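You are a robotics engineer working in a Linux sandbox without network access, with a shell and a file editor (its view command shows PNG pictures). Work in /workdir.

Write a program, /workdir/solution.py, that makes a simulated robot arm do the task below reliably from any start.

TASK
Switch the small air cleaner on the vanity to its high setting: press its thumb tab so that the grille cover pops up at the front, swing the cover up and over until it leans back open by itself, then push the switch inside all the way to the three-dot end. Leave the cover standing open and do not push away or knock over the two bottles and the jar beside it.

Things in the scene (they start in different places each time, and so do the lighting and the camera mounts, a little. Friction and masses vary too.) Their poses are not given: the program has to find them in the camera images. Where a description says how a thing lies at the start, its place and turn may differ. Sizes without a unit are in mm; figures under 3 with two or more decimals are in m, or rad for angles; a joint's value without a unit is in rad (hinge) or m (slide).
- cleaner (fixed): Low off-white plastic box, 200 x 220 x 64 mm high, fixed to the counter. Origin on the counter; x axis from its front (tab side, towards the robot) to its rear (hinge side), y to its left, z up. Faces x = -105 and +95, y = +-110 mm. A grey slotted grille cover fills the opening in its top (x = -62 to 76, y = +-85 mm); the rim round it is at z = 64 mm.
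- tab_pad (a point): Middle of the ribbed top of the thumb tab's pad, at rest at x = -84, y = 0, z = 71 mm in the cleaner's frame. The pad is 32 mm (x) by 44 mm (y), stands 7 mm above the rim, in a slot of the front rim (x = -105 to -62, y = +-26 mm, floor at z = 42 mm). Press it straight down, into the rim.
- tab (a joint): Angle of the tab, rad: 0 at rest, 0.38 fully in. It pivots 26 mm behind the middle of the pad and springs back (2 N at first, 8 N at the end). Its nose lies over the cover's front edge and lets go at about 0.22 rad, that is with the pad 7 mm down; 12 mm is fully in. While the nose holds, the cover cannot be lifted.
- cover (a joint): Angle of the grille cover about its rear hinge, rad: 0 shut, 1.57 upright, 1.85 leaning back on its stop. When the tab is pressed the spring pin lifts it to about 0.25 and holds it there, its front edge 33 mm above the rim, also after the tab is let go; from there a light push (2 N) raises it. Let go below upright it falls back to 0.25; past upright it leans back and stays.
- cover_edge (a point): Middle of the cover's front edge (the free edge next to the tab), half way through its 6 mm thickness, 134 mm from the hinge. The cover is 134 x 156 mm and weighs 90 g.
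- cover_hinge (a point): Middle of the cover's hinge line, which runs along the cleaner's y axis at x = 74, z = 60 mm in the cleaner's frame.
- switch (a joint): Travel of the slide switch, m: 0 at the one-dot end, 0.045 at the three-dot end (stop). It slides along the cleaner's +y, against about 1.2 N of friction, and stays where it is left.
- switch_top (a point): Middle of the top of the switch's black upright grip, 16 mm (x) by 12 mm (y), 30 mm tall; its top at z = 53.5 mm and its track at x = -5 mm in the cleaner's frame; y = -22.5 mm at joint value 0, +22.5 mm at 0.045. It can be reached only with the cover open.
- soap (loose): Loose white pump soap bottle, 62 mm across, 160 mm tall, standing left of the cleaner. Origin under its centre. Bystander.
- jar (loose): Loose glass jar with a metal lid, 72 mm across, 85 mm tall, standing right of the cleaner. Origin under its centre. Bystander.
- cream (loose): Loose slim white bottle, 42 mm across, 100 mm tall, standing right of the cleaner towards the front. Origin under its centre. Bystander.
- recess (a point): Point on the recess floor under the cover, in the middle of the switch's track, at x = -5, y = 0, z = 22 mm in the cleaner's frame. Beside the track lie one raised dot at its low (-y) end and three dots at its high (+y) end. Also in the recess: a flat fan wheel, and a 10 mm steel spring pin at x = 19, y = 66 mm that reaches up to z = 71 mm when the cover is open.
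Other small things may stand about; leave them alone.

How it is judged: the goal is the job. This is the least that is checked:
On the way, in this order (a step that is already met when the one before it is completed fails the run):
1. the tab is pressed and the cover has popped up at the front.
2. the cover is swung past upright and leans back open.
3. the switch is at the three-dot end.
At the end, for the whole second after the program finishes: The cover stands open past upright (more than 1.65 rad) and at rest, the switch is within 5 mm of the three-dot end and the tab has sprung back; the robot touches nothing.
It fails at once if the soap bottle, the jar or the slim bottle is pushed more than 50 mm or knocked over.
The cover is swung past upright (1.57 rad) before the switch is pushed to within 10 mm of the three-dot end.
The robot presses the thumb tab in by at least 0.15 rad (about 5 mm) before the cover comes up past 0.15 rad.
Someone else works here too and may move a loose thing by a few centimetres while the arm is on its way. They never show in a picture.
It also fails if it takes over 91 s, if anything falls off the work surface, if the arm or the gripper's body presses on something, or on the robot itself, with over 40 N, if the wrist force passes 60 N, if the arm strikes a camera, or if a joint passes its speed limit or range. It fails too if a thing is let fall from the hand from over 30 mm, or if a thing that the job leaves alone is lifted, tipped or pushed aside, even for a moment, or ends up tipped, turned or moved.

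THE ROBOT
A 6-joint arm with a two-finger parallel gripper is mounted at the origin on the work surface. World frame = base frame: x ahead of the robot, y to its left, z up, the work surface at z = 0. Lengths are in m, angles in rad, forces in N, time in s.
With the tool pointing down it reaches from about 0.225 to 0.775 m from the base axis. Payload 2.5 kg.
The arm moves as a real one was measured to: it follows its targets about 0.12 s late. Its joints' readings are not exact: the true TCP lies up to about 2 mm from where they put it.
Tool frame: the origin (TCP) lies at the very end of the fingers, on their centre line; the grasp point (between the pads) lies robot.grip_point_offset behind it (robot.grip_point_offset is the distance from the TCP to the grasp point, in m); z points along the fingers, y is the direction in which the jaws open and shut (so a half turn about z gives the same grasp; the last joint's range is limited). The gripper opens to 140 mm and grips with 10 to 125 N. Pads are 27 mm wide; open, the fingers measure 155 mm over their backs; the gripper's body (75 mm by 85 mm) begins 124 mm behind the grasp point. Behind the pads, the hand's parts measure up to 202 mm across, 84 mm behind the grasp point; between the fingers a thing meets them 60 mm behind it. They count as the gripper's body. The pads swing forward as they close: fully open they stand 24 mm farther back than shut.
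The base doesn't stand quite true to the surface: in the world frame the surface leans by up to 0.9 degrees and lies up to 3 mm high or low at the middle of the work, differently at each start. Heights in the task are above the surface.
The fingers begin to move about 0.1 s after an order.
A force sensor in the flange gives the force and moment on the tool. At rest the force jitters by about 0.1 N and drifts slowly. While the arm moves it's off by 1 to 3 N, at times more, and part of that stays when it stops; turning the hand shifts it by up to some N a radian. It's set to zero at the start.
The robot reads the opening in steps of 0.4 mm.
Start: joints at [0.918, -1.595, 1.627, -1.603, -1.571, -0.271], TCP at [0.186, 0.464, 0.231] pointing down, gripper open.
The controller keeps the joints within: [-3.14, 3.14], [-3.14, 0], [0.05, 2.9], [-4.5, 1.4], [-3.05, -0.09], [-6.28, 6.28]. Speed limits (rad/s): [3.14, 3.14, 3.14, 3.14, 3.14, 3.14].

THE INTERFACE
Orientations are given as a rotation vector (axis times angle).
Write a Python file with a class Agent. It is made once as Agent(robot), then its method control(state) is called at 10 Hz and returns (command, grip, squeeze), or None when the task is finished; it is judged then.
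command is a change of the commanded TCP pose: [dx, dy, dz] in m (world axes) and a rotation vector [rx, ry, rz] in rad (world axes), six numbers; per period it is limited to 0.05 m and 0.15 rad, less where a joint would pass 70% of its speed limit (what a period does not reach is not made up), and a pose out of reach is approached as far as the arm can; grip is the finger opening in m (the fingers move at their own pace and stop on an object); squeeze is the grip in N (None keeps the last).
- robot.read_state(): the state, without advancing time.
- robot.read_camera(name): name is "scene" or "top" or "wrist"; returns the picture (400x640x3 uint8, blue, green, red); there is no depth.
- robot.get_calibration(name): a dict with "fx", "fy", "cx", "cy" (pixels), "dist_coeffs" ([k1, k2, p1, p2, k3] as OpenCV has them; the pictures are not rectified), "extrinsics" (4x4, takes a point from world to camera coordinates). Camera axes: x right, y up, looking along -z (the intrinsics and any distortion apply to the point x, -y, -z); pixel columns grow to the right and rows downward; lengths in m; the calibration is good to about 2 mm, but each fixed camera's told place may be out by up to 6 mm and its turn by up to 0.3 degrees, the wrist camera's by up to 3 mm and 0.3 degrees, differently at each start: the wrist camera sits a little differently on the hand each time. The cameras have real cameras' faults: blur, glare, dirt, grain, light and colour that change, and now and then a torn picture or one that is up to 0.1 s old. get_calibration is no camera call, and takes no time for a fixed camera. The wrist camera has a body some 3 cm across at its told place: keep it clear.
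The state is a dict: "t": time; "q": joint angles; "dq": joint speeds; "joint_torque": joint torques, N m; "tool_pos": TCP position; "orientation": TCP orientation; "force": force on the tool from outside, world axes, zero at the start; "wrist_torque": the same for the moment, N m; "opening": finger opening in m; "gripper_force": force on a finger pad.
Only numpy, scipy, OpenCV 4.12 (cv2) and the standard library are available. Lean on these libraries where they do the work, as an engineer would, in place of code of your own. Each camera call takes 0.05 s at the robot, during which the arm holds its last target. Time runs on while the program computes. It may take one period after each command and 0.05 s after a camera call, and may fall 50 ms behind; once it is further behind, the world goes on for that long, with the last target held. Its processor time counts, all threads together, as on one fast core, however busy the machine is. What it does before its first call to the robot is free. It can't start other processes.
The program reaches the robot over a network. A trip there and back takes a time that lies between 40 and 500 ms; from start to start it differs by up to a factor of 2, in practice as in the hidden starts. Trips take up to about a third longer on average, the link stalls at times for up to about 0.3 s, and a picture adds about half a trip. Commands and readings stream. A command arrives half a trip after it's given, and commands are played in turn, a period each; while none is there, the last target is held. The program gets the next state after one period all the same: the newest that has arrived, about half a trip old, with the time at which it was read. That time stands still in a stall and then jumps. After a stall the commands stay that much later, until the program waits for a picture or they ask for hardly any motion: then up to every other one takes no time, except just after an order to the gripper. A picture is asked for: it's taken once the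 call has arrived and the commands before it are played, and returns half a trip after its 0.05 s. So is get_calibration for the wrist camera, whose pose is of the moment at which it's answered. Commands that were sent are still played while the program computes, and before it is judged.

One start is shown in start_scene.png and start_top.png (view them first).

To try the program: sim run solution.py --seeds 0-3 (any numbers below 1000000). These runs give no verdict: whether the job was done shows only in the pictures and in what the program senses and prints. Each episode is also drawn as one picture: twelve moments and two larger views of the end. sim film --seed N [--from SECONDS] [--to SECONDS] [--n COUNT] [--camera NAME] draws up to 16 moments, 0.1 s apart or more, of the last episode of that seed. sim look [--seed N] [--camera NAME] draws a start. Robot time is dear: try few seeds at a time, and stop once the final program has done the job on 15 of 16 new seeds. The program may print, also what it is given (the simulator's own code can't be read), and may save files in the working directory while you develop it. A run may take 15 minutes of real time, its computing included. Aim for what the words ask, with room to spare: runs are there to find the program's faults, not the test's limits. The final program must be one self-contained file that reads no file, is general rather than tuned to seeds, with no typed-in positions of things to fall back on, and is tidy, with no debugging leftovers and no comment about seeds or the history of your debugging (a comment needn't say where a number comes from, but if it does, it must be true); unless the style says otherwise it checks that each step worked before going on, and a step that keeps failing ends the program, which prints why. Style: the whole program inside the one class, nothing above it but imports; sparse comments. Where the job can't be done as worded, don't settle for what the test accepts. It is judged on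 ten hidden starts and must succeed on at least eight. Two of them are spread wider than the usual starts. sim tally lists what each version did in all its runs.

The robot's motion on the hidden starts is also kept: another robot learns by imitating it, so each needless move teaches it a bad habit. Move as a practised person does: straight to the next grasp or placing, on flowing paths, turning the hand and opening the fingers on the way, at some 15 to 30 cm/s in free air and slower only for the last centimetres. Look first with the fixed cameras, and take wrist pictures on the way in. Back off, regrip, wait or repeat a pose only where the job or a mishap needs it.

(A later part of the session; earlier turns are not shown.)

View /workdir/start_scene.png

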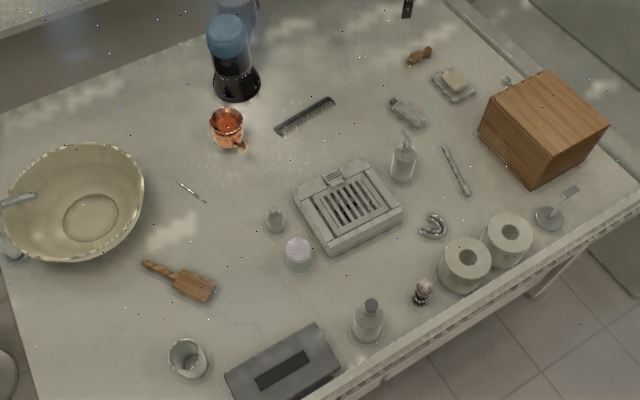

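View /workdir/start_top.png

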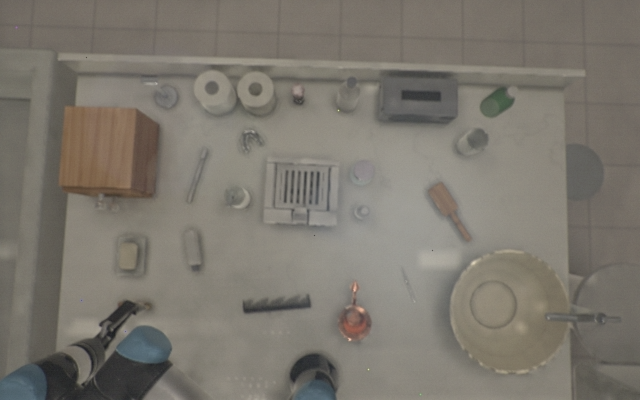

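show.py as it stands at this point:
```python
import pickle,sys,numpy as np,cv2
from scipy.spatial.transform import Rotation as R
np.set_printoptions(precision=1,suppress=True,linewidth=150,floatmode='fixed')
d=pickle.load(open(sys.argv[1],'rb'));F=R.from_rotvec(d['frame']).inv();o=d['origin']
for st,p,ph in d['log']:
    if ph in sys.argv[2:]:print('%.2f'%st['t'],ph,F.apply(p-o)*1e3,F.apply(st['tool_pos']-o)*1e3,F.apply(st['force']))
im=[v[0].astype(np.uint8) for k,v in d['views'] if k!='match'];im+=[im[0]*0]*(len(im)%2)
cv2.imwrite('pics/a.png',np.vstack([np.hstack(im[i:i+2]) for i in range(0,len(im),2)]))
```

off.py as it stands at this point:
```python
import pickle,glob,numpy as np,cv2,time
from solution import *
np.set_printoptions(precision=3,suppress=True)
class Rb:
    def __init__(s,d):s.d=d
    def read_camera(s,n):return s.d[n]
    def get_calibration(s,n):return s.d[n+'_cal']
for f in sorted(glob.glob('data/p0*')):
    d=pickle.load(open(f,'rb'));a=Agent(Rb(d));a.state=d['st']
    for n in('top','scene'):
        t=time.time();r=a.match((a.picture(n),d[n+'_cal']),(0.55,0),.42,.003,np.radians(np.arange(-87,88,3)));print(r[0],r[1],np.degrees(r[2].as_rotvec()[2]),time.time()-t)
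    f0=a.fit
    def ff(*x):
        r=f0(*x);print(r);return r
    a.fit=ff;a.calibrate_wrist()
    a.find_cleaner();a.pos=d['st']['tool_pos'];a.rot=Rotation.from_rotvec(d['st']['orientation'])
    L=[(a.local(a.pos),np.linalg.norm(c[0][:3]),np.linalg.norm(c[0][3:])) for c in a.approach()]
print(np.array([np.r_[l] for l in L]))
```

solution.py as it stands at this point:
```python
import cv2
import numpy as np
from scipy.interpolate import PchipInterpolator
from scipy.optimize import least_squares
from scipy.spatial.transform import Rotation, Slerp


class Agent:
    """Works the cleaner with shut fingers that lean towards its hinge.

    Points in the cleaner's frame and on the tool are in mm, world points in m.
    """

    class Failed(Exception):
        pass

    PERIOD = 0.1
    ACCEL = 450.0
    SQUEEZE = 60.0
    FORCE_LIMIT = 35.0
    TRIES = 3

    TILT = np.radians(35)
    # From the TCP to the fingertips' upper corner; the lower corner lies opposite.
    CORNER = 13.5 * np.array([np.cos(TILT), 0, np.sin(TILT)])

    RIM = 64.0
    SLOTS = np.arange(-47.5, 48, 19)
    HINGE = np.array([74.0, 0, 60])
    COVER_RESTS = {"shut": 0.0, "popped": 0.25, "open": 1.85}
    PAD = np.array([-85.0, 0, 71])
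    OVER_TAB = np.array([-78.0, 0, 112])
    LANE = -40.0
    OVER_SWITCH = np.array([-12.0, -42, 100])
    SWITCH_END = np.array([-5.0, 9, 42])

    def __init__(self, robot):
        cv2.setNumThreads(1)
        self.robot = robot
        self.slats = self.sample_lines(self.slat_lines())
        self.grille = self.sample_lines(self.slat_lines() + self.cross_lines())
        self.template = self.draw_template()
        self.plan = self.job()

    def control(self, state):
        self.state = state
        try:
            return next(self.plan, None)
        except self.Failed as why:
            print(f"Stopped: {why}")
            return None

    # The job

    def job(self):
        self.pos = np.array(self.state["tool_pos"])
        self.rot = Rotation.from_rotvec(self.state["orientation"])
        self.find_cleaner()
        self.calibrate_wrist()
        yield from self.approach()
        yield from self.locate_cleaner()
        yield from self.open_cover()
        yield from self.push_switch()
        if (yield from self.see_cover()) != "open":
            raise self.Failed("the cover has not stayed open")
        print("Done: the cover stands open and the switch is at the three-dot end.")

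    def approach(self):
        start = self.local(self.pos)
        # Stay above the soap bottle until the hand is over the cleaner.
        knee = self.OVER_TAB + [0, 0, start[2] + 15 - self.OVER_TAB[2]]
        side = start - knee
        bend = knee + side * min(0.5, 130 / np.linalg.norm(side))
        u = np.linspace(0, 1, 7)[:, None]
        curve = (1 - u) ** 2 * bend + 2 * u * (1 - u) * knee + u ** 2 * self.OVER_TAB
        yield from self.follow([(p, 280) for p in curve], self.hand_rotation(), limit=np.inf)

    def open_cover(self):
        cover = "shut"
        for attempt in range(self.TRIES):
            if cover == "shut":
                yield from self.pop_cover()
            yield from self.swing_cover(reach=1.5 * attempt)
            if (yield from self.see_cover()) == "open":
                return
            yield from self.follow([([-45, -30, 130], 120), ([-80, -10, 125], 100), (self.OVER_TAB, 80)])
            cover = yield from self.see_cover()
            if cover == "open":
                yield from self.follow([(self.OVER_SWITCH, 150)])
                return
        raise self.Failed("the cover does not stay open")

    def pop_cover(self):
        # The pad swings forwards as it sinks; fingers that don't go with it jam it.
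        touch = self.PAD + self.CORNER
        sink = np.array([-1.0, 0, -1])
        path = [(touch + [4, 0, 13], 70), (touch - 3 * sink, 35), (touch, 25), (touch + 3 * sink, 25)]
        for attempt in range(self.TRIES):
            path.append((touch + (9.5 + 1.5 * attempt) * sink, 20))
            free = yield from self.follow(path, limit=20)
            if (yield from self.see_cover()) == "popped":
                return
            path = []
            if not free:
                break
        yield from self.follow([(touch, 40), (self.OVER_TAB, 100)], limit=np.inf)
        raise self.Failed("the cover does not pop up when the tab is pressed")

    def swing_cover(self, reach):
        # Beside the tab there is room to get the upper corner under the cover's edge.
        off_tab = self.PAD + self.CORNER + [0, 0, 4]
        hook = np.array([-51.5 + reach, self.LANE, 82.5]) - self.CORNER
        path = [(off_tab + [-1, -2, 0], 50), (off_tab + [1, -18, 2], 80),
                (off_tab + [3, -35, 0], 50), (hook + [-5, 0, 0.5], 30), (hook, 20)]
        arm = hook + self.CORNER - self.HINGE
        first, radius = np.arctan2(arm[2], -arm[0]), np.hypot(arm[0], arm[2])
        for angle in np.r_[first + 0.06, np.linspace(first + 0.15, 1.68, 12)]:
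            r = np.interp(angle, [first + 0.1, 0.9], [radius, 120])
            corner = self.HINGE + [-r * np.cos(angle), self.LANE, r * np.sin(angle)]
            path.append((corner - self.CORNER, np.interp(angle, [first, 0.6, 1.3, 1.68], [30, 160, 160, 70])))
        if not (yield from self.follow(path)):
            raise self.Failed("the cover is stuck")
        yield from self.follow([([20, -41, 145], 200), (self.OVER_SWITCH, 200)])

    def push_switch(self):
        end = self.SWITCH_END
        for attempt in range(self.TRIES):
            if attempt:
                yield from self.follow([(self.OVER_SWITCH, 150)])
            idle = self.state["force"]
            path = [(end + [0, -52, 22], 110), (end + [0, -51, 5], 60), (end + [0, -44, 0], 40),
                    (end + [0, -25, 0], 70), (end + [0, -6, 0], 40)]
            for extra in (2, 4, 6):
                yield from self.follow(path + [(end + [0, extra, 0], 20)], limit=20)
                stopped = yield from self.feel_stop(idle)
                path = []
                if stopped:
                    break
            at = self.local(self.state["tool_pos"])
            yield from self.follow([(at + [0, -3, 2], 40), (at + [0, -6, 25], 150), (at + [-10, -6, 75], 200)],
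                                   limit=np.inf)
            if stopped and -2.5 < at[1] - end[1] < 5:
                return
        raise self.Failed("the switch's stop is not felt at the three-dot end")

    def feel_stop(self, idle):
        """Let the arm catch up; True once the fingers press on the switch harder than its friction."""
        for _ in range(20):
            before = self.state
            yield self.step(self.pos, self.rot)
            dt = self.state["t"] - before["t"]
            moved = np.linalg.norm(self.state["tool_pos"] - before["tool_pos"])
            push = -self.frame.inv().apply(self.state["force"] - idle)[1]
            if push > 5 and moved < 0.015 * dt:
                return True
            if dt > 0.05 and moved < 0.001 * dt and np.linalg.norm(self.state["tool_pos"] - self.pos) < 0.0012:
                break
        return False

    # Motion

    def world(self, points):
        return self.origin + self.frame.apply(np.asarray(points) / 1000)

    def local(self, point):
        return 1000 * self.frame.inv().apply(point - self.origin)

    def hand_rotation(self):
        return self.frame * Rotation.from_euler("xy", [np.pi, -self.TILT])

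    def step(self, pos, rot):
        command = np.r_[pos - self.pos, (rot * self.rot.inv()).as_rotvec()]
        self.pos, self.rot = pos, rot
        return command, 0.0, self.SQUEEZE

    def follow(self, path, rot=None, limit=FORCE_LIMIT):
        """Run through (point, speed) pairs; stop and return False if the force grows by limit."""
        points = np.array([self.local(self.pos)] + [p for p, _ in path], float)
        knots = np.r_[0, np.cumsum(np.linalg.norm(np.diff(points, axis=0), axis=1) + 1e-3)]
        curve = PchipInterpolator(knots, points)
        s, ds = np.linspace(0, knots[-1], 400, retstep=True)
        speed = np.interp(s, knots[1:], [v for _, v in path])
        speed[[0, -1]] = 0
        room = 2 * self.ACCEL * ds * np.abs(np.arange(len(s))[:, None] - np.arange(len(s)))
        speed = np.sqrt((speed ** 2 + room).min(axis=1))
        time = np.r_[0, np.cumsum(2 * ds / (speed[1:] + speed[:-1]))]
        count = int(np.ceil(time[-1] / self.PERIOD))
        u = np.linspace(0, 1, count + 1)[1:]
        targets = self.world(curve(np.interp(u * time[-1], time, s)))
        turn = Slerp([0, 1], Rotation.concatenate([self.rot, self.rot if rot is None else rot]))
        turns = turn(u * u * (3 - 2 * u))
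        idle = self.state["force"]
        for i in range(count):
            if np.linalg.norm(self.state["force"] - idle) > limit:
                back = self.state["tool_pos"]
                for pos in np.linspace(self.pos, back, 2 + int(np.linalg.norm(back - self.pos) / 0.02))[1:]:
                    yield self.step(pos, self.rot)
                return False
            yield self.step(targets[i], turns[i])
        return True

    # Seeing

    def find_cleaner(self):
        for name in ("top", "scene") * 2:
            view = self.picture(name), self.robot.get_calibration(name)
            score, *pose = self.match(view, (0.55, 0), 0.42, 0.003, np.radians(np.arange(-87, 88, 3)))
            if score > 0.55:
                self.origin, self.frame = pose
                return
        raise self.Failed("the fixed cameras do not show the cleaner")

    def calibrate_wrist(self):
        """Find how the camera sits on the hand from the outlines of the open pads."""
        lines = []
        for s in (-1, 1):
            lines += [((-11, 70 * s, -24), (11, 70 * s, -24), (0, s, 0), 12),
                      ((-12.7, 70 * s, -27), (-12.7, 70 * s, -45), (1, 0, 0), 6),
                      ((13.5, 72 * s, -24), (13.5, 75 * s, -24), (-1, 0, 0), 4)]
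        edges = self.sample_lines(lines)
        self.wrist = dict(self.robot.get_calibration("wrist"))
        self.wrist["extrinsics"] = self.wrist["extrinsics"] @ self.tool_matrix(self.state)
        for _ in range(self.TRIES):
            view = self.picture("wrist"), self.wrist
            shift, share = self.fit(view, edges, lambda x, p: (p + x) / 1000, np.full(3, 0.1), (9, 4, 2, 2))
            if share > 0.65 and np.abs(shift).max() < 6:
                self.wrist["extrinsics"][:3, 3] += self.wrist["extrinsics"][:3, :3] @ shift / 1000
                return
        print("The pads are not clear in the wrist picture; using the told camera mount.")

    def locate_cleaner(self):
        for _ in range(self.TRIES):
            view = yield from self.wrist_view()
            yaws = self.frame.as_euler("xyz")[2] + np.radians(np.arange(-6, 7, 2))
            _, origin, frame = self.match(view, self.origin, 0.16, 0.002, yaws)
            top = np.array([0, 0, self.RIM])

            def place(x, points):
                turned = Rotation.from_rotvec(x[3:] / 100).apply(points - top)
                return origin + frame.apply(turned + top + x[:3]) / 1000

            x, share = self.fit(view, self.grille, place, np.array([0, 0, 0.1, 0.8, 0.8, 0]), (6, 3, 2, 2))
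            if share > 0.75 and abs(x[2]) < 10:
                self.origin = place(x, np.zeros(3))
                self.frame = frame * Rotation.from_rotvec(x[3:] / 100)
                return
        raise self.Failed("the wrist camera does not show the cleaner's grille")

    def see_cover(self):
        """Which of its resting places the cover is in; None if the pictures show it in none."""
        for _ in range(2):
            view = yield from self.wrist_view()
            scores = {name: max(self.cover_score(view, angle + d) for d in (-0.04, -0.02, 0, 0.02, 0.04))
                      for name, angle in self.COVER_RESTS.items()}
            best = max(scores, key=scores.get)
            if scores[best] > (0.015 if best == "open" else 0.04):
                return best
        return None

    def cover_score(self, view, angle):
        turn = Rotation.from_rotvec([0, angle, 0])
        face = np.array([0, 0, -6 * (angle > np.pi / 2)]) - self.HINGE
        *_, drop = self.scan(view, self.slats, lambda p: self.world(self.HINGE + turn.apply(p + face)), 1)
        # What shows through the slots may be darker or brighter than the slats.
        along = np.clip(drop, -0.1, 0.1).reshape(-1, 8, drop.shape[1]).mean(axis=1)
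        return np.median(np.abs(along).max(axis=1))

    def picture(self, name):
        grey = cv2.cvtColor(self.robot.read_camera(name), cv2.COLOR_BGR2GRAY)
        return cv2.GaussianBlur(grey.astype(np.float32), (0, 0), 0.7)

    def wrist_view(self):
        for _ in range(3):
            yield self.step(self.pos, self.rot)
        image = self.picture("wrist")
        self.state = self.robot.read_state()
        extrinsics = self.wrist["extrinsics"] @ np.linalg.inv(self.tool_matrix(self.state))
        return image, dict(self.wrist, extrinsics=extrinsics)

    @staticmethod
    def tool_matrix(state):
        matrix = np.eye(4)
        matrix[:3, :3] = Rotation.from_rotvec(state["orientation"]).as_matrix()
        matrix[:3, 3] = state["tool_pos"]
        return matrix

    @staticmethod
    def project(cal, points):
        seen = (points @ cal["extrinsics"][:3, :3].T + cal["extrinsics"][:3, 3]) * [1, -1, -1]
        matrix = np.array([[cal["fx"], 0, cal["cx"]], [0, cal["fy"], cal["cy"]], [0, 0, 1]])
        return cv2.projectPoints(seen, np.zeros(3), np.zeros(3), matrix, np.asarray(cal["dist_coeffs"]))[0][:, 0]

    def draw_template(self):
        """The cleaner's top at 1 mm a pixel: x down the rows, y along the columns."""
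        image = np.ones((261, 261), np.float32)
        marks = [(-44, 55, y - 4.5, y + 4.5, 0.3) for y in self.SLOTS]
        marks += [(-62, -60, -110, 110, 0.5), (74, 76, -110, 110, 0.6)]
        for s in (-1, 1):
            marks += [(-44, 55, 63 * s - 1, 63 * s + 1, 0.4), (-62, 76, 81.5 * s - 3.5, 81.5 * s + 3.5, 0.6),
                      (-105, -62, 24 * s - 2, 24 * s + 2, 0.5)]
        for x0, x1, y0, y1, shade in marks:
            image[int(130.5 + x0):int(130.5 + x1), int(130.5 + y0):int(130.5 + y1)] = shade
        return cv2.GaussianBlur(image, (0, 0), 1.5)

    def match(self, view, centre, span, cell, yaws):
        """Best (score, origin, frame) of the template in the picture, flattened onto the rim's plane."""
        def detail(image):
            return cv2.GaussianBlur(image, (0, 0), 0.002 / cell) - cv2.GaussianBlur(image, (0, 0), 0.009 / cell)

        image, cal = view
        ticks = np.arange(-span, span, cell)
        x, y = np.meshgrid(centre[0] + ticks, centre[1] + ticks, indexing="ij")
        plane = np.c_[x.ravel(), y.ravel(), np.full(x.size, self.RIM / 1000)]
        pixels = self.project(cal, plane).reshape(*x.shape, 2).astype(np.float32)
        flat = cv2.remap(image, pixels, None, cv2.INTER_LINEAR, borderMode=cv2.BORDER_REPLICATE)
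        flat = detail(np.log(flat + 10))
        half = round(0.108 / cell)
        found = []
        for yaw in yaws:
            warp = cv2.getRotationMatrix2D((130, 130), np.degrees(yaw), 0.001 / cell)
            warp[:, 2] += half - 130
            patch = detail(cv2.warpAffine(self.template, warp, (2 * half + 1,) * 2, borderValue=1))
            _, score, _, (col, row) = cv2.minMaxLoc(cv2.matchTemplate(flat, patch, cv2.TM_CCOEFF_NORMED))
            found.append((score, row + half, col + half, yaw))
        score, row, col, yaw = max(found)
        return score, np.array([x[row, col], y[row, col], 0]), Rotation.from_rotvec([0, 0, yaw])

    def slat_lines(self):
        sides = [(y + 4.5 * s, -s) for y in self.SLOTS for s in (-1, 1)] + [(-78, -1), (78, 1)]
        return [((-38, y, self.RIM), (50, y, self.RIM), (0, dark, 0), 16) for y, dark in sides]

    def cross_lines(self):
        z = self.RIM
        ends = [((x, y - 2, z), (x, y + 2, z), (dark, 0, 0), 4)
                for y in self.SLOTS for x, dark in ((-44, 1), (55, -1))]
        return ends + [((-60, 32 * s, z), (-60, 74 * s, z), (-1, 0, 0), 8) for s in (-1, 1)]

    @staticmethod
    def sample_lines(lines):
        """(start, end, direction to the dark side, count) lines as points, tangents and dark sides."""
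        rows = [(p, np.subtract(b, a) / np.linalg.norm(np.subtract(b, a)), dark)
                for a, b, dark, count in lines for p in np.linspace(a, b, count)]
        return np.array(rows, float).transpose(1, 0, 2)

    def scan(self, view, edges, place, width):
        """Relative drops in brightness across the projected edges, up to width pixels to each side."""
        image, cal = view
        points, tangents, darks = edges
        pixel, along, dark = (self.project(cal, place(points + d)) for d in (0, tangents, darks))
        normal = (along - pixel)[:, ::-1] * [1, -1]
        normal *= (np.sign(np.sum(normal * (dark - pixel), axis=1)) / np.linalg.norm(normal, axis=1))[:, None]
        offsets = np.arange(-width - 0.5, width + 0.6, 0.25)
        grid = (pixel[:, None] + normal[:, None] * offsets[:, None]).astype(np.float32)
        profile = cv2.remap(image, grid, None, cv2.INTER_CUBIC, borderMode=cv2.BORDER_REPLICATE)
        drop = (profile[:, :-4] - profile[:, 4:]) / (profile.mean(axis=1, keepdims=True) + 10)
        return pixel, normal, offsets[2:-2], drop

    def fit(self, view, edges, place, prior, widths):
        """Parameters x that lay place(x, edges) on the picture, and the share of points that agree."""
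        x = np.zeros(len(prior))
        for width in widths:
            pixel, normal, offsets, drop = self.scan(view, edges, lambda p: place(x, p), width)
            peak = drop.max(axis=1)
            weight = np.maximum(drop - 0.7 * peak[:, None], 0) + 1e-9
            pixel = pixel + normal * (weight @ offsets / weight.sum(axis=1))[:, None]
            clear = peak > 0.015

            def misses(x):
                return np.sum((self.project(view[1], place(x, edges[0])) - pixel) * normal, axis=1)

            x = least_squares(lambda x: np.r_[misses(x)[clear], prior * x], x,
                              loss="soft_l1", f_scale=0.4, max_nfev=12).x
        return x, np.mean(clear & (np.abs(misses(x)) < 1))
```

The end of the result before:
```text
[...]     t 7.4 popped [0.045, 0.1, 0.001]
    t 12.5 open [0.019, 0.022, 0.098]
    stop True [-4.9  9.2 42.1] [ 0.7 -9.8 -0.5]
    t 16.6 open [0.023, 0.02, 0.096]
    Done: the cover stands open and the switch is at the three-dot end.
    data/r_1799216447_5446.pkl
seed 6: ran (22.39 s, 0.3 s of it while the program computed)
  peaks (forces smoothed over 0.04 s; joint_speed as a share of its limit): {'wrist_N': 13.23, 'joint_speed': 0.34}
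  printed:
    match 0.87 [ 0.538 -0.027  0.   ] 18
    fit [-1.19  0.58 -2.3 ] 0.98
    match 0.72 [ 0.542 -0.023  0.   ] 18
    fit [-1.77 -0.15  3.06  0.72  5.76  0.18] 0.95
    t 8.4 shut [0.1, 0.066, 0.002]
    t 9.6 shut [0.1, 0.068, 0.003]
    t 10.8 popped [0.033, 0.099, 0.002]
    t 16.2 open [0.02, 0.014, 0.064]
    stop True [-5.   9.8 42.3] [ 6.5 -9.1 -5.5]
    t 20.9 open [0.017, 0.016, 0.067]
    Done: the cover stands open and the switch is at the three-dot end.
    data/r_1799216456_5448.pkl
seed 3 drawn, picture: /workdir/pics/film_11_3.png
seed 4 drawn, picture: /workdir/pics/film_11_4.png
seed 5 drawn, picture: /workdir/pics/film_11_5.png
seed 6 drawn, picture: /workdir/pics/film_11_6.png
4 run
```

```bash
cd /workdir; cat > res.py <<'E'
import pickle,sys,numpy as np,cv2
from solution import *
np.set_printoptions(precision=1,suppress=True,linewidth=170,floatmode='fixed')
a=Agent(None);out=[]
for f in sys.argv[1:]:
    d=pickle.load(open(f,'rb'));a.origin=d['origin'];a.frame=Rotation.from_rotvec(d['frame'])
    v=[v for k,v in d['views'] if k=='w'][0]
    print(f,a.origin*1e3,np.degrees(a.frame.as_euler('xyz')))
    px,n,off,drop=a.scan(v,a.grille,a.world,2);w=np.maximum(drop-.7*drop.max(1)[:,None],0)+1e-9;r=w@off/w.sum(1)
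    print(' near',np.median(r[:224].reshape(14,2,8),2)[:,0]);print(' far ',np.median(r[:224].reshape(14,2,8),2)[:,1]);print(' cross',np.median(r[224:].reshape(-1,4),1))
    im=cv2.cvtColor(cv2.resize(v[0][80:260,160:430].astype(np.uint8),None,fx=3,fy=3,interpolation=2),8)
    for u in px:cv2.circle(im,tuple(((u-[160,80]+.5)*3).astype(int)),0,(0,0,255))
    out.append(im)
out+=[out[0]*0]*(len(out)%2)
cv2.imwrite('pics/b.png',np.vstack([np.hstack(out[i:i+2]) for i in range(0,len(out),2)]))
E
python3 res.py data/r_17992164*; python3 show.py data/r_1799216456_5448.pkl pop
```

View /workdir/pics/b.png

View /workdir/pics/a.png

```text
data/r_1799216446_5444.pkl [585.3  -2.3  -2.8] [ 0.2 -0.9 -3.4]
 near [ 0.3 -0.2  0.3  0.2  0.1  0.5  0.0  0.3 -0.2 -0.2 -0.2 -0.3  0.2  0.3]
 far  [ 0.8 -0.1  0.2  0.1  0.2  0.6  0.1  0.2 -0.2  0.8 -0.2 -0.1  0.2  0.1]
 cross [ 0.3 -0.1  0.2 -0.1  0.3 -0.0  0.0 -0.0 -0.1 -0.0  0.1 -0.1  0.3  0.3  0.4  0.4]
data/r_1799216447_5446.pkl [524.9 -14.9  -0.1] [ 0.5  0.5 -7.8]
 near [ 0.2  0.1  0.4  0.2  0.3  0.3 -0.0 -0.1 -0.2 -0.0 -0.2 -0.3  0.1  0.1]
 far  [ 0.7 -0.0  0.2  0.1  0.1  0.3  0.1 -0.1 -0.2  0.2 -0.2 -0.2  0.2  0.1]
 cross [ 0.5  0.1  0.3  0.2  0.4 -0.3  0.6 -0.3  0.4  0.3  0.3  0.0  1.2  1.0  1.1  1.3]
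data/r_1799216451_5445.pkl [572.7 -64.0   2.4] [ -0.5   0.5 -14.3]
 near [ 0.4 -0.1  0.3  0.3  0.1  0.3  0.1 -0.1 -0.2 -0.3 -0.1 -0.3  0.4  0.2]
 far  [ 0.9 -0.1  0.5  0.0  0.1  0.4  0.2  0.0 -0.2  0.8 -0.2 -0.0  0.6  0.0]
 cross [ 0.2 -0.1  0.3 -0.0  0.3 -0.0 -0.0  0.1  0.1 -0.0  0.1 -0.1  0.2  0.2  0.3  0.3]
data/r_1799216456_5448.pkl [536.7 -24.4   3.2] [ 0.4  3.3 18.1]
 near [ 0.4 -0.0 -0.1 -0.2  0.3  0.3  0.0  0.2 -0.2 -0.4 -0.3  0.1 -0.0 -0.2]
 far  [ 0.3  0.2 -0.1  0.0  0.2  0.4 -0.1 -0.4 -0.1  0.2  0.1 -0.5  0.5  0.5]
 cross [ 0.7  0.5  0.8 -0.1  0.6 -0.2  0.7  0.6  0.6  0.5  0.6  0.6  1.0  0.8  1.3  0.9]
5.22 pop [-81.0  -1.6 103.1] [-85.1  -0.6 125.1] [ 0.0 -1.6  1.2]
6.16 pop [-74.6  -0.7  99.4] [-83.7  -2.0 104.2] [ 0.9 -2.6  2.7]
6.22 pop [-70.5  -0.1  94.4] [-83.7  -1.9 104.2] [ 0.9 -2.8  2.4]
6.36 pop [-70.1   0.0  88.6] [-83.7  -2.0 104.2] [ 1.1 -2.5  2.5]
6.46 pop [-70.6   0.0  83.4] [-83.7  -2.0 104.2] [ 1.0 -2.8  2.6]
6.55 pop [-71.8   0.0  80.5] [-83.5  -1.9 104.1] [ 0.2 -2.7  2.7]
6.66 pop [-74.1   0.0  78.6] [-81.6  -1.7 103.4] [-0.0 -2.0  2.3]
6.76 pop [-75.8   0.0  76.9] [-77.6  -1.3 101.2] [ 0.9 -2.2  1.9]
6.84 pop [-77.6   0.0  75.1] [-73.7  -0.7  97.8] [ 1.4 -2.5  2.5]
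6.92 pop [-79.2  -0.0  73.4] [-71.3  -0.2  93.5] [ 1.1 -2.3  3.1]
6.99 pop [-80.8   0.0  71.9] [-70.6  -0.0  89.8] [ 0.6 -2.2  2.7]
7.15 pop [-82.3  -0.0  70.4] [-71.2   0.1  82.6] [ 0.8 -2.6  2.4]
7.28 pop [-83.4   0.0  69.2] [-73.3   0.0  79.4] [ 1.1 -2.3  2.6]
7.38 pop [-83.4   0.0  69.2] [-75.1  -0.0  77.6] [ 0.9 -2.4  2.5]
7.42 pop [-83.4   0.0  69.2] [-76.0   0.0  76.7] [ 1.5 -1.8  2.5]
7.53 pop [-83.4   0.0  69.2] [-77.7   0.0  75.0] [ 2.5 -2.5  3.6]
7.65 pop [-84.2  -0.0  68.5] [-79.6  -0.0  73.1] [ 2.6 -2.1  4.1]
8.52 pop [-84.9   0.0  67.7] [-83.2  -0.1  69.6] [ 2.6 -1.9  4.7]
8.62 pop [-84.9   0.0  67.7] [-83.2  -0.1  69.6] [ 2.7 -2.0  4.9]
8.69 pop [-84.9   0.0  67.7] [-83.2  -0.1  69.6] [ 2.4 -1.9  5.0]
8.78 pop [-84.9   0.0  67.7] [-83.2  -0.1  69.6] [ 2.4 -2.1  5.0]
8.86 pop [-85.7   0.0  67.0] [-83.2  -0.1  69.6] [ 2.5 -1.9  4.8]
9.70 pop [-86.4   0.0  66.2] [-84.7  -0.1  68.2] [ 2.9 -2.6  4.6]
9.75 pop [-86.4   0.0  66.2] [-84.7  -0.1  68.1] [ 2.5 -2.6  4.5]
9.85 pop [-86.4   0.0  66.2] [-84.7  -0.1  68.1] [ 2.8 -2.4  4.6]
9.98 pop [-86.4   0.0  66.2] [-84.7  -0.1  68.1] [ 2.7 -2.6  4.5]
```

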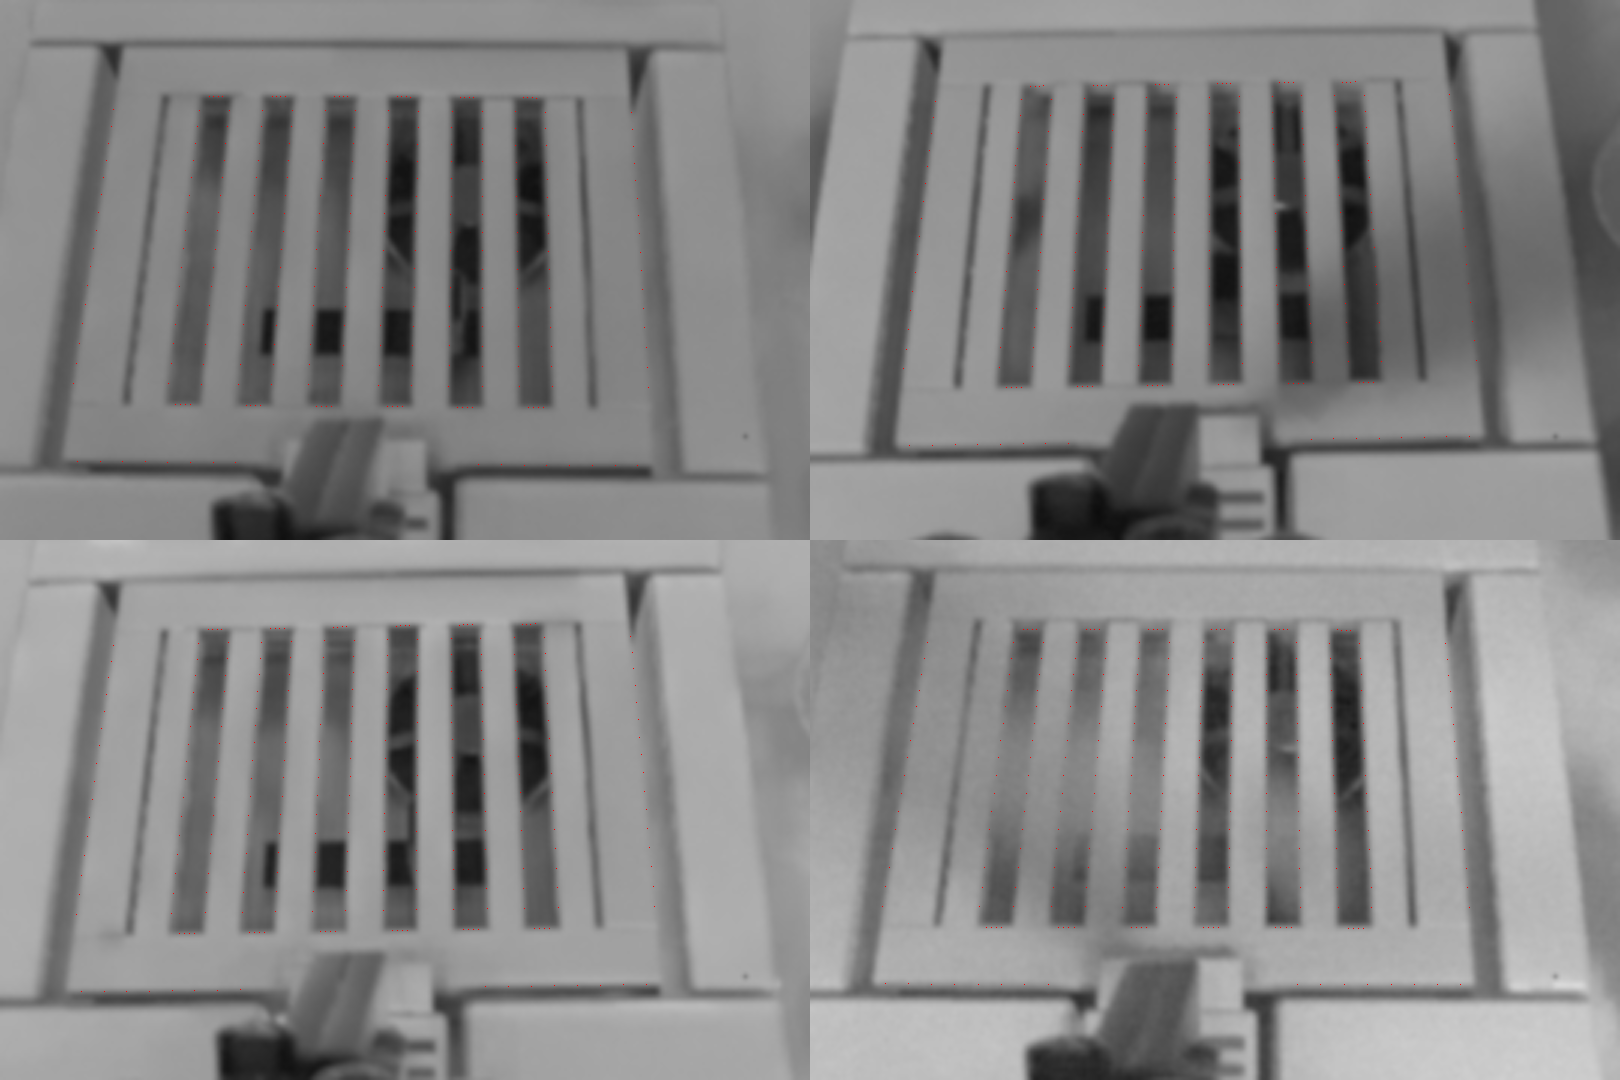

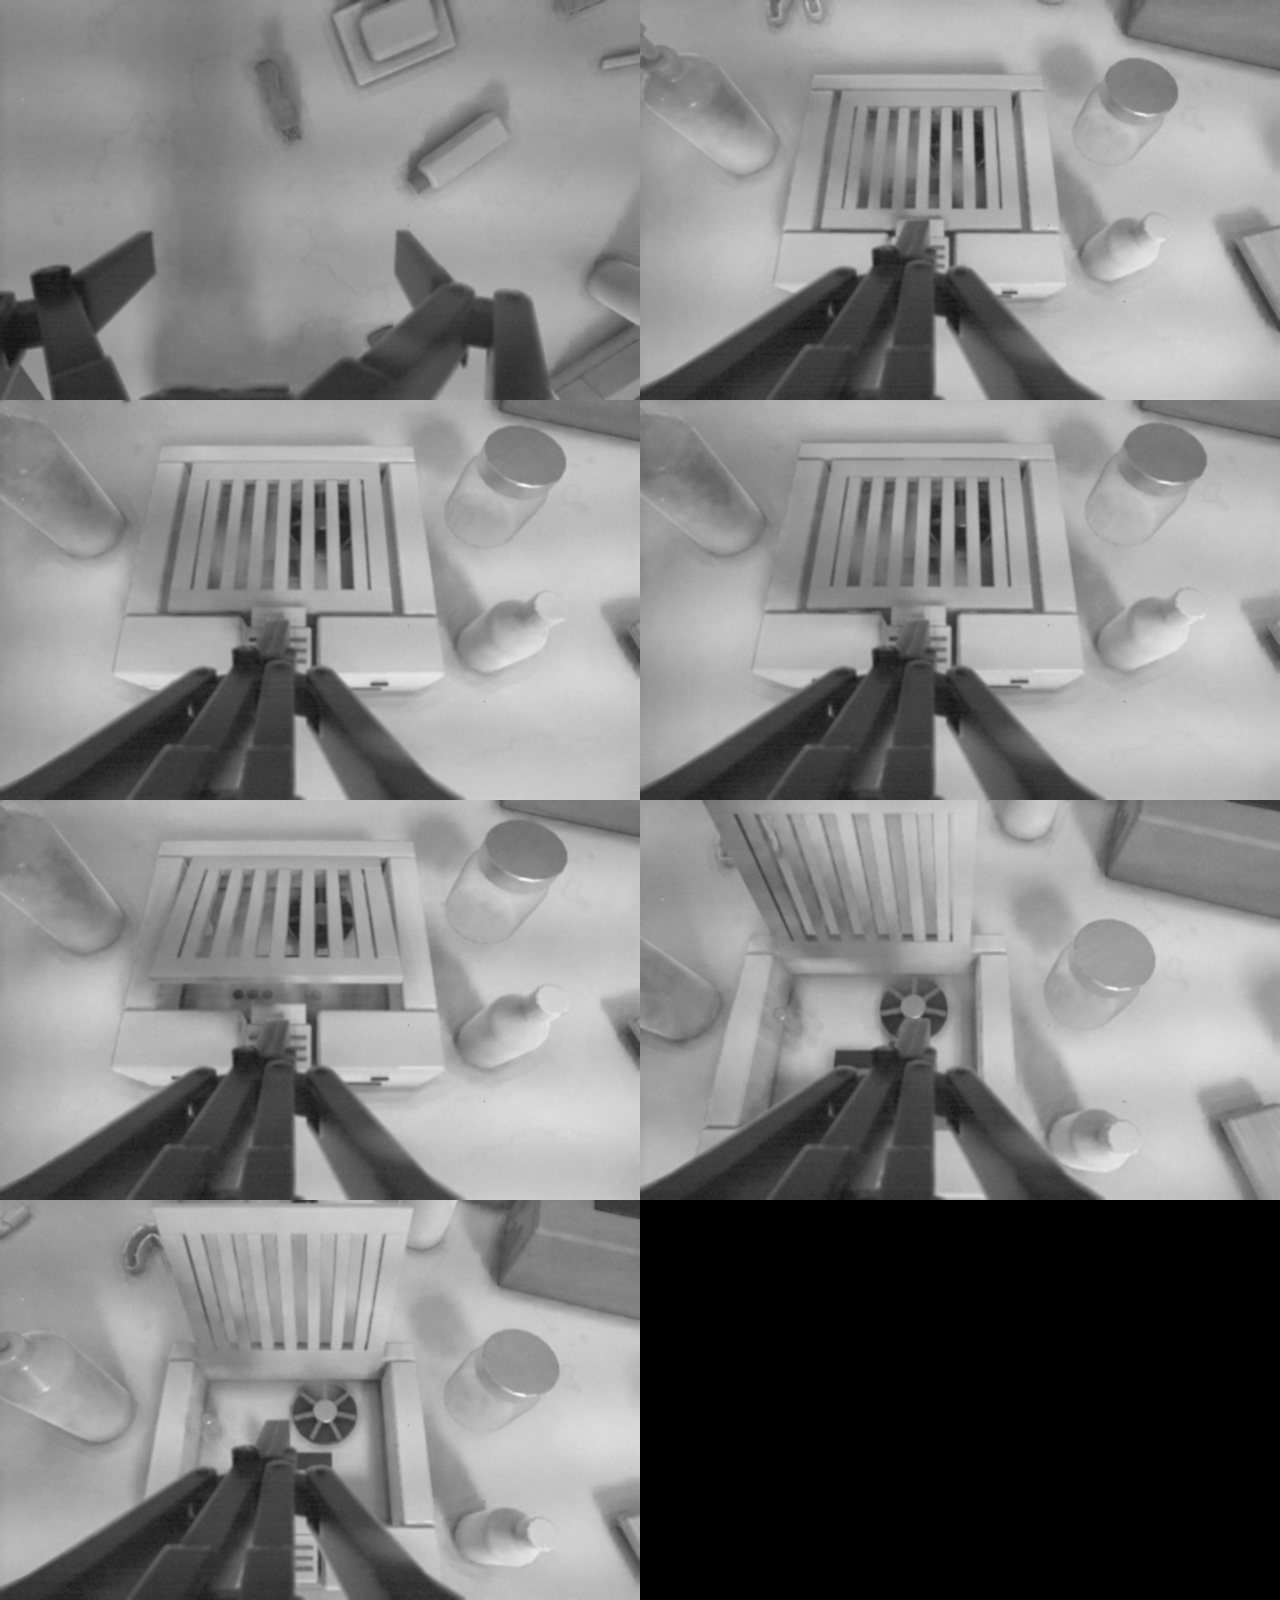

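```bash
cd /workdir; cat > var.py <<'E'
import pickle,sys,glob,numpy as np,cv2
from solution import *
np.set_printoptions(precision=1,suppress=True,linewidth=170,floatmode='fixed')
a=Agent(None);z=64
def fit(view,edges,place,prior,widths):
    x=np.zeros(len(prior))
    for width in widths:
        pixel, normal, offsets, drop = a.scan(view, edges, lambda p: place(x, p), width)
        peak = drop.max(axis=1);weight = np.maximum(drop - 0.7 * peak[:, None], 0) + 1e-9
        pixel = pixel + normal * (weight @ offsets / weight.sum(axis=1))[:, None]
        mis=lambda x:np.sum((a.project(view[1], place(x, edges[0])) - pixel) * normal, axis=1)
        w=(peak>.015)/np.hypot(1,3*mis(x)/width)
        x=least_squares(lambda x:np.r_[w*mis(x),prior*x],x,method='lm').x
    return x,mis(x)
sl=a.slat_lines()
front=[((-44,y-2,z),(-44,y+2,z),(1,0,0),4) for y in a.SLOTS]
seamf=[((-60,32*s,z),(-60,74*s,z),(-1,0,0),8) for s in(-1,1)]
slit=[((-38,(63+1.2*d)*s,z),(50,(63+1.2*d)*s,z),(0,-d*s,0),16) for s in(-1,1) for d in(-1,1)]
rear=[((75+1.2*d,-70,z),(75+1.2*d,70,z),(-d,0,0),16) for d in(-1,1)]
V={'base':sl+front+seamf,'slit':sl+front+seamf+slit,'rear':sl+front+seamf+slit+rear}
for f in sorted(glob.glob('data/r_*')):
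    d=pickle.load(open(f,'rb'));o=d['origin'];F=Rotation.from_rotvec(d['frame']);a.origin,a.frame=o,F
    vs=[v for k,v in d['views'] if k=='w']
    if not vs:continue
    L=np.array([np.r_[a.local(s['tool_pos']),F.inv().apply(s['force'])] for s,p,ph in d['log'] if ph=='pop'])
    b=L[L[:,2]>84,3:].mean(0);L=L[L[:,2]<84]
    print(f,' '.join('%.1f:%.1f'%(78.74-l[2],(l[3:]-b)[2]) for l in L[:9]))
    frame=Rotation.from_euler('z',F.as_euler('xyz')[2]);origin=a.world([0,0,64.])-[0,0,.064];top=np.array([0,0,64.])
    def place(x,p):return origin+frame.apply(Rotation.from_rotvec(x[3:]/100).apply(p-top)+top+x[:3])/1000
    for n,l in V.items():
        s='   %5s'%n
        for pr in(.01,1.5,50):
            x,r=fit(vs[0],a.sample_lines(l),place,np.array([0,0,0,pr,pr,0]),(6,3,2,2,2))
            s+='  pad%s lean%s'%(a.local(place(x,a.PAD))-a.PAD,x[3:5]*.573)
        print(s,'%.2f %.2f'%(np.mean(r[-32:-16]),np.mean(r[-16:])))
E
python3 var.py
```

```text
data/r_1799216334_4603.pkl -5.1:0.1 -2.1:0.3 -0.3:2.3 1.1:3.0 3.0:3.8
    base  pad[-0.1 -0.1  1.5] lean[0.9 1.1]  pad[-0.0  0.1  0.2] lean[0.3 0.1]  pad[-0.0  0.2 -0.0] lean[0.0 0.0] 0.07 -0.23
    slit  pad[-0.1 -0.1  1.1] lean[0.8 0.8]  pad[-0.0  0.1  0.2] lean[0.4 0.2]  pad[-0.0  0.2  0.0] lean[0.0 0.0] 0.01 0.20
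    rear  pad[ 0.0 -0.1  0.2] lean[0.8 0.2]  pad[-0.0  0.1  0.2] lean[0.5 0.2]  pad[-0.0  0.3 -0.0] lean[0.0 0.0] 0.45 0.29
data/r_1799216446_5444.pkl -3.9:-0.1 -1.3:-0.1 -0.2:2.6 1.4:3.9
    base  pad[-0.1 -0.2  1.0] lean[ 0.5 -0.1]  pad[-0.1 -0.1  1.3] lean[ 0.2 -0.0]  pad[-0.2 -0.0  1.4] lean[ 0.0 -0.0] -0.17 -0.31
    slit  pad[ 0.0 -0.2  0.8] lean[ 0.7 -0.0]  pad[-0.0 -0.0  0.9] lean[ 0.3 -0.0]  pad[-0.1  0.0  1.1] lean[ 0.0 -0.0] -0.01 0.09
    rear  pad[ 0.1 -0.1  0.1] lean[ 0.4 -0.6]  pad[0.0 0.0 0.5] lean[ 0.2 -0.4]  pad[-0.0  0.0  1.4] lean[ 0.0 -0.0] -0.07 0.70
data/r_1799216447_5446.pkl -4.9:-0.3 -2.4:-0.4 -1.0:-0.3 1.6:1.2 2.8:0.9 3.7:2.1 5.6:2.1
    base  pad[ 0.1 -0.0  0.1] lean[0.6 0.6]  pad[ 0.2  0.1 -0.6] lean[0.2 0.1]  pad[ 0.2  0.2 -0.6] lean[0.0 0.0] -0.34 -1.21
    slit  pad[ 0.2 -0.1  0.0] lean[0.7 0.7]  pad[ 0.3  0.1 -0.8] lean[0.3 0.2]  pad[ 0.3  0.2 -0.9] lean[0.0 0.0] 0.02 -0.01
    rear  pad[ 0.2 -0.0 -0.0] lean[0.6 0.7]  pad[ 0.1  0.1 -0.4] lean[0.3 0.4]  pad[-0.2  0.3 -1.1] lean[0.0 0.0] 0.73 0.06
data/r_1799216451_5445.pkl -2.5:-0.3 -0.7:1.7 0.6:2.3 2.1:3.0 3.8:2.9
    base  pad[-0.2 -0.1  1.3] lean[-0.5  1.3]  pad[ 0.1 -0.1 -0.6] lean[-0.2  0.2]  pad[ 0.2 -0.1 -1.1] lean[-0.0  0.0] -0.06 -0.25
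    slit  pad[ 0.0 -0.2  0.8] lean[-0.2  1.4]  pad[ 0.3 -0.0 -1.0] lean[-0.1  0.3]  pad[ 0.4 -0.0 -1.5] lean[-0.0  0.0] 0.08 0.02
    rear  pad[ 0.1 -0.0 -0.0] lean[-0.4  0.8]  pad[ 0.2 -0.1 -0.7] lean[-0.2  0.5]  pad[ 0.3 -0.0 -1.8] lean[-0.0  0.0] 0.90 -0.06
data/r_1799216456_5448.pkl -3.9:0.0 -0.7:0.2 1.1:0.1 2.1:0.1 3.8:1.2 5.6:1.7 9.1:2.3 9.2:2.5 9.1:2.6
    base  pad[ 0.6  0.2 -2.8] lean[0.5 1.3]  pad[ 0.9  0.4 -4.4] lean[0.2 0.2]  pad[ 1.0  0.5 -4.6] lean[0.0 0.0] -0.22 -1.03
    slit  pad[ 0.7  0.2 -2.9] lean[0.5 1.2]  pad[ 0.9  0.4 -4.2] lean[0.2 0.3]  pad[ 1.0  0.5 -4.6] lean[0.0 0.0] 0.00 0.13
    rear  pad[ 0.7  0.2 -3.1] lean[0.5 1.1]  pad[ 0.6  0.3 -3.8] lean[0.3 0.6]  pad[ 0.4  0.5 -4.9] lean[0.0 0.0] 0.99 -0.15
```

```bash
cd /workdir; python3 - <<'E'
s=open('solution.py').read()
def between(a,b,new):
    global s
    i=s.index(a);j=s.index(b,i);s=s[:i]+new+s[j:]
between('    def cross_lines(self):','    @staticmethod\n    def sample_lines','''    def seam_lines(self):
        # The slots' rear ends are left out: their lit inner walls give false edges.
        z = self.COVER_TOP
        lines = [((-44, y - 2, z), (-44, y + 2, z), (1, 0, 0), 4) for y in self.SLOTS]
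        for s in (-1, 1):
            lines += [((-60, 32 * s, z), (-60, 74 * s, z), (-1, 0, 0), 8),
                      ((75 + 1.2 * s, -70, z), (75 + 1.2 * s, 70, z), (-s, 0, 0), 16)]
            lines += [((-38, y + 1.2 * s, z), (50, y + 1.2 * s, z), (0, -s, 0), 16) for y in (-63, 63)]
        return lines

''')
s=s.replace('self.cross_lines()','self.seam_lines()').replace('self.RIM','self.COVER_TOP').replace('    RIM = 64.0','    COVER_TOP = 63.0').replace("onto the rim's plane","onto the cover's plane")
between('            x = least_squares(','        return x, np.mean','''            trust = clear / np.hypot(1, 3 * misses(x) / width)
            x = least_squares(lambda x: np.r_[trust * misses(x), prior * x], x, method="lm").x
''')
s=s.replace('np.array([0, 0, 0.1, 0.8, 0.8, 0]), (6, 3, 2, 2))','np.array([0, 0, 0, 0.5, 0.5, 0]), (6, 3, 2, 2, 2))')
s=s.replace('np.full(3, 0.1), (9, 4, 2, 2))','np.full(3, 0.1), (9, 4, 2, 2, 2))')
s=s.replace('if share > 0.75 and abs(x[2]) < 10:','if share > 0.7 and abs(x[2]) < 10 and np.hypot(x[3], x[4]) < 4:')
s=s.replace('(9.5 + 1.5 * attempt)','(10.2 + 1.5 * attempt)').replace('[-51.5 + reach, self.LANE, 82.5]','[-51.8 + reach, self.LANE, 82.2]')
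s=s.replace('np.clip(drop, -0.1, 0.1)','np.clip(drop, -0.3, 0.3)').replace('(0.015 if best == "open" else 0.04)','0.03')
s=s.replace('for d in (-0.04, -0.02, 0, 0.02, 0.04))','for d in (-0.03, -0.015, 0, 0.015, 0.03))')
open('solution.py','w').write(s)
E
cat > re2.py <<'E'
import pickle,sys,glob,numpy as np,cv2
from solution import *
np.set_printoptions(precision=1,suppress=True,linewidth=170,floatmode='fixed')
a=Agent(None);f0=a.fit
def ff(*x):
    r=f0(*x);print(r[0],'%.2f'%r[1],end=' ');return r
a.fit=ff
for f in sorted(glob.glob('data/r_*')):
    d=pickle.load(open(f,'rb'));o=d['origin'];F=Rotation.from_rotvec(d['frame']);a.origin,a.frame=o,F
    vs=[v for k,v in d['views'] if k=='w']
    if not vs:continue
    def wv():
        return vs[0];yield
    a.wrist_view=wv;list(a.locate_cleaner())
    print(F.inv().apply(a.world(a.PAD)-o)*1e3-a.PAD,'| '.join(' '.join('%3d'%(1e3*max(a.cover_score(v,x+e) for e in(-.03,-.015,0,.015,.03))) for x in(0,.25,1.85)) for v in vs))
E
python3 re2.py; python3 off.py | grep array
```

```text
[-0.3 -0.6 -0.3  1.3  0.3  0.0] 0.98 [ 0.0 -0.1  1.2] 138  88   2|  42 139   2|  11  13  62|   9   8  60
[ 1.0 -0.0 -2.2  0.6 -0.9  0.1] 1.00 [ 0.1 -0.0  1.2] 212 108   1|  54 170   1|  17  17  94|  16  18 103
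[ 0.7 -0.6  0.6  1.0  1.1  0.0] 0.96 [ 0.2 -0.0  0.9] 252 148   2|  63 171   1|  21  25 135|  26  20 109
[-3.2 -0.4  2.8 -0.5  1.3  0.1] 0.98 [ 0.2 -0.0  0.8] 212  97   2|  51 174   1|  20  17  87|  22  17  91
[-1.7 -0.5  4.2  0.8  1.8 -0.3] 0.97 [ 0.7  0.2 -2.2] 146  93   2| 170  84   2| 175  86   2|  57 142   2|  21  16  64|  18  19  72
(array([-2.328, -2.203,  0.214]), np.float64(1.0))
(array([-0.661,  0.109, -3.153]), np.float64(0.8636363636363636))
(array([-2.348,  0.699, -2.778]), np.float64(0.7954545454545454))
(array([-2.881,  0.677, -0.442]), np.float64(0.9090909090909091))
```

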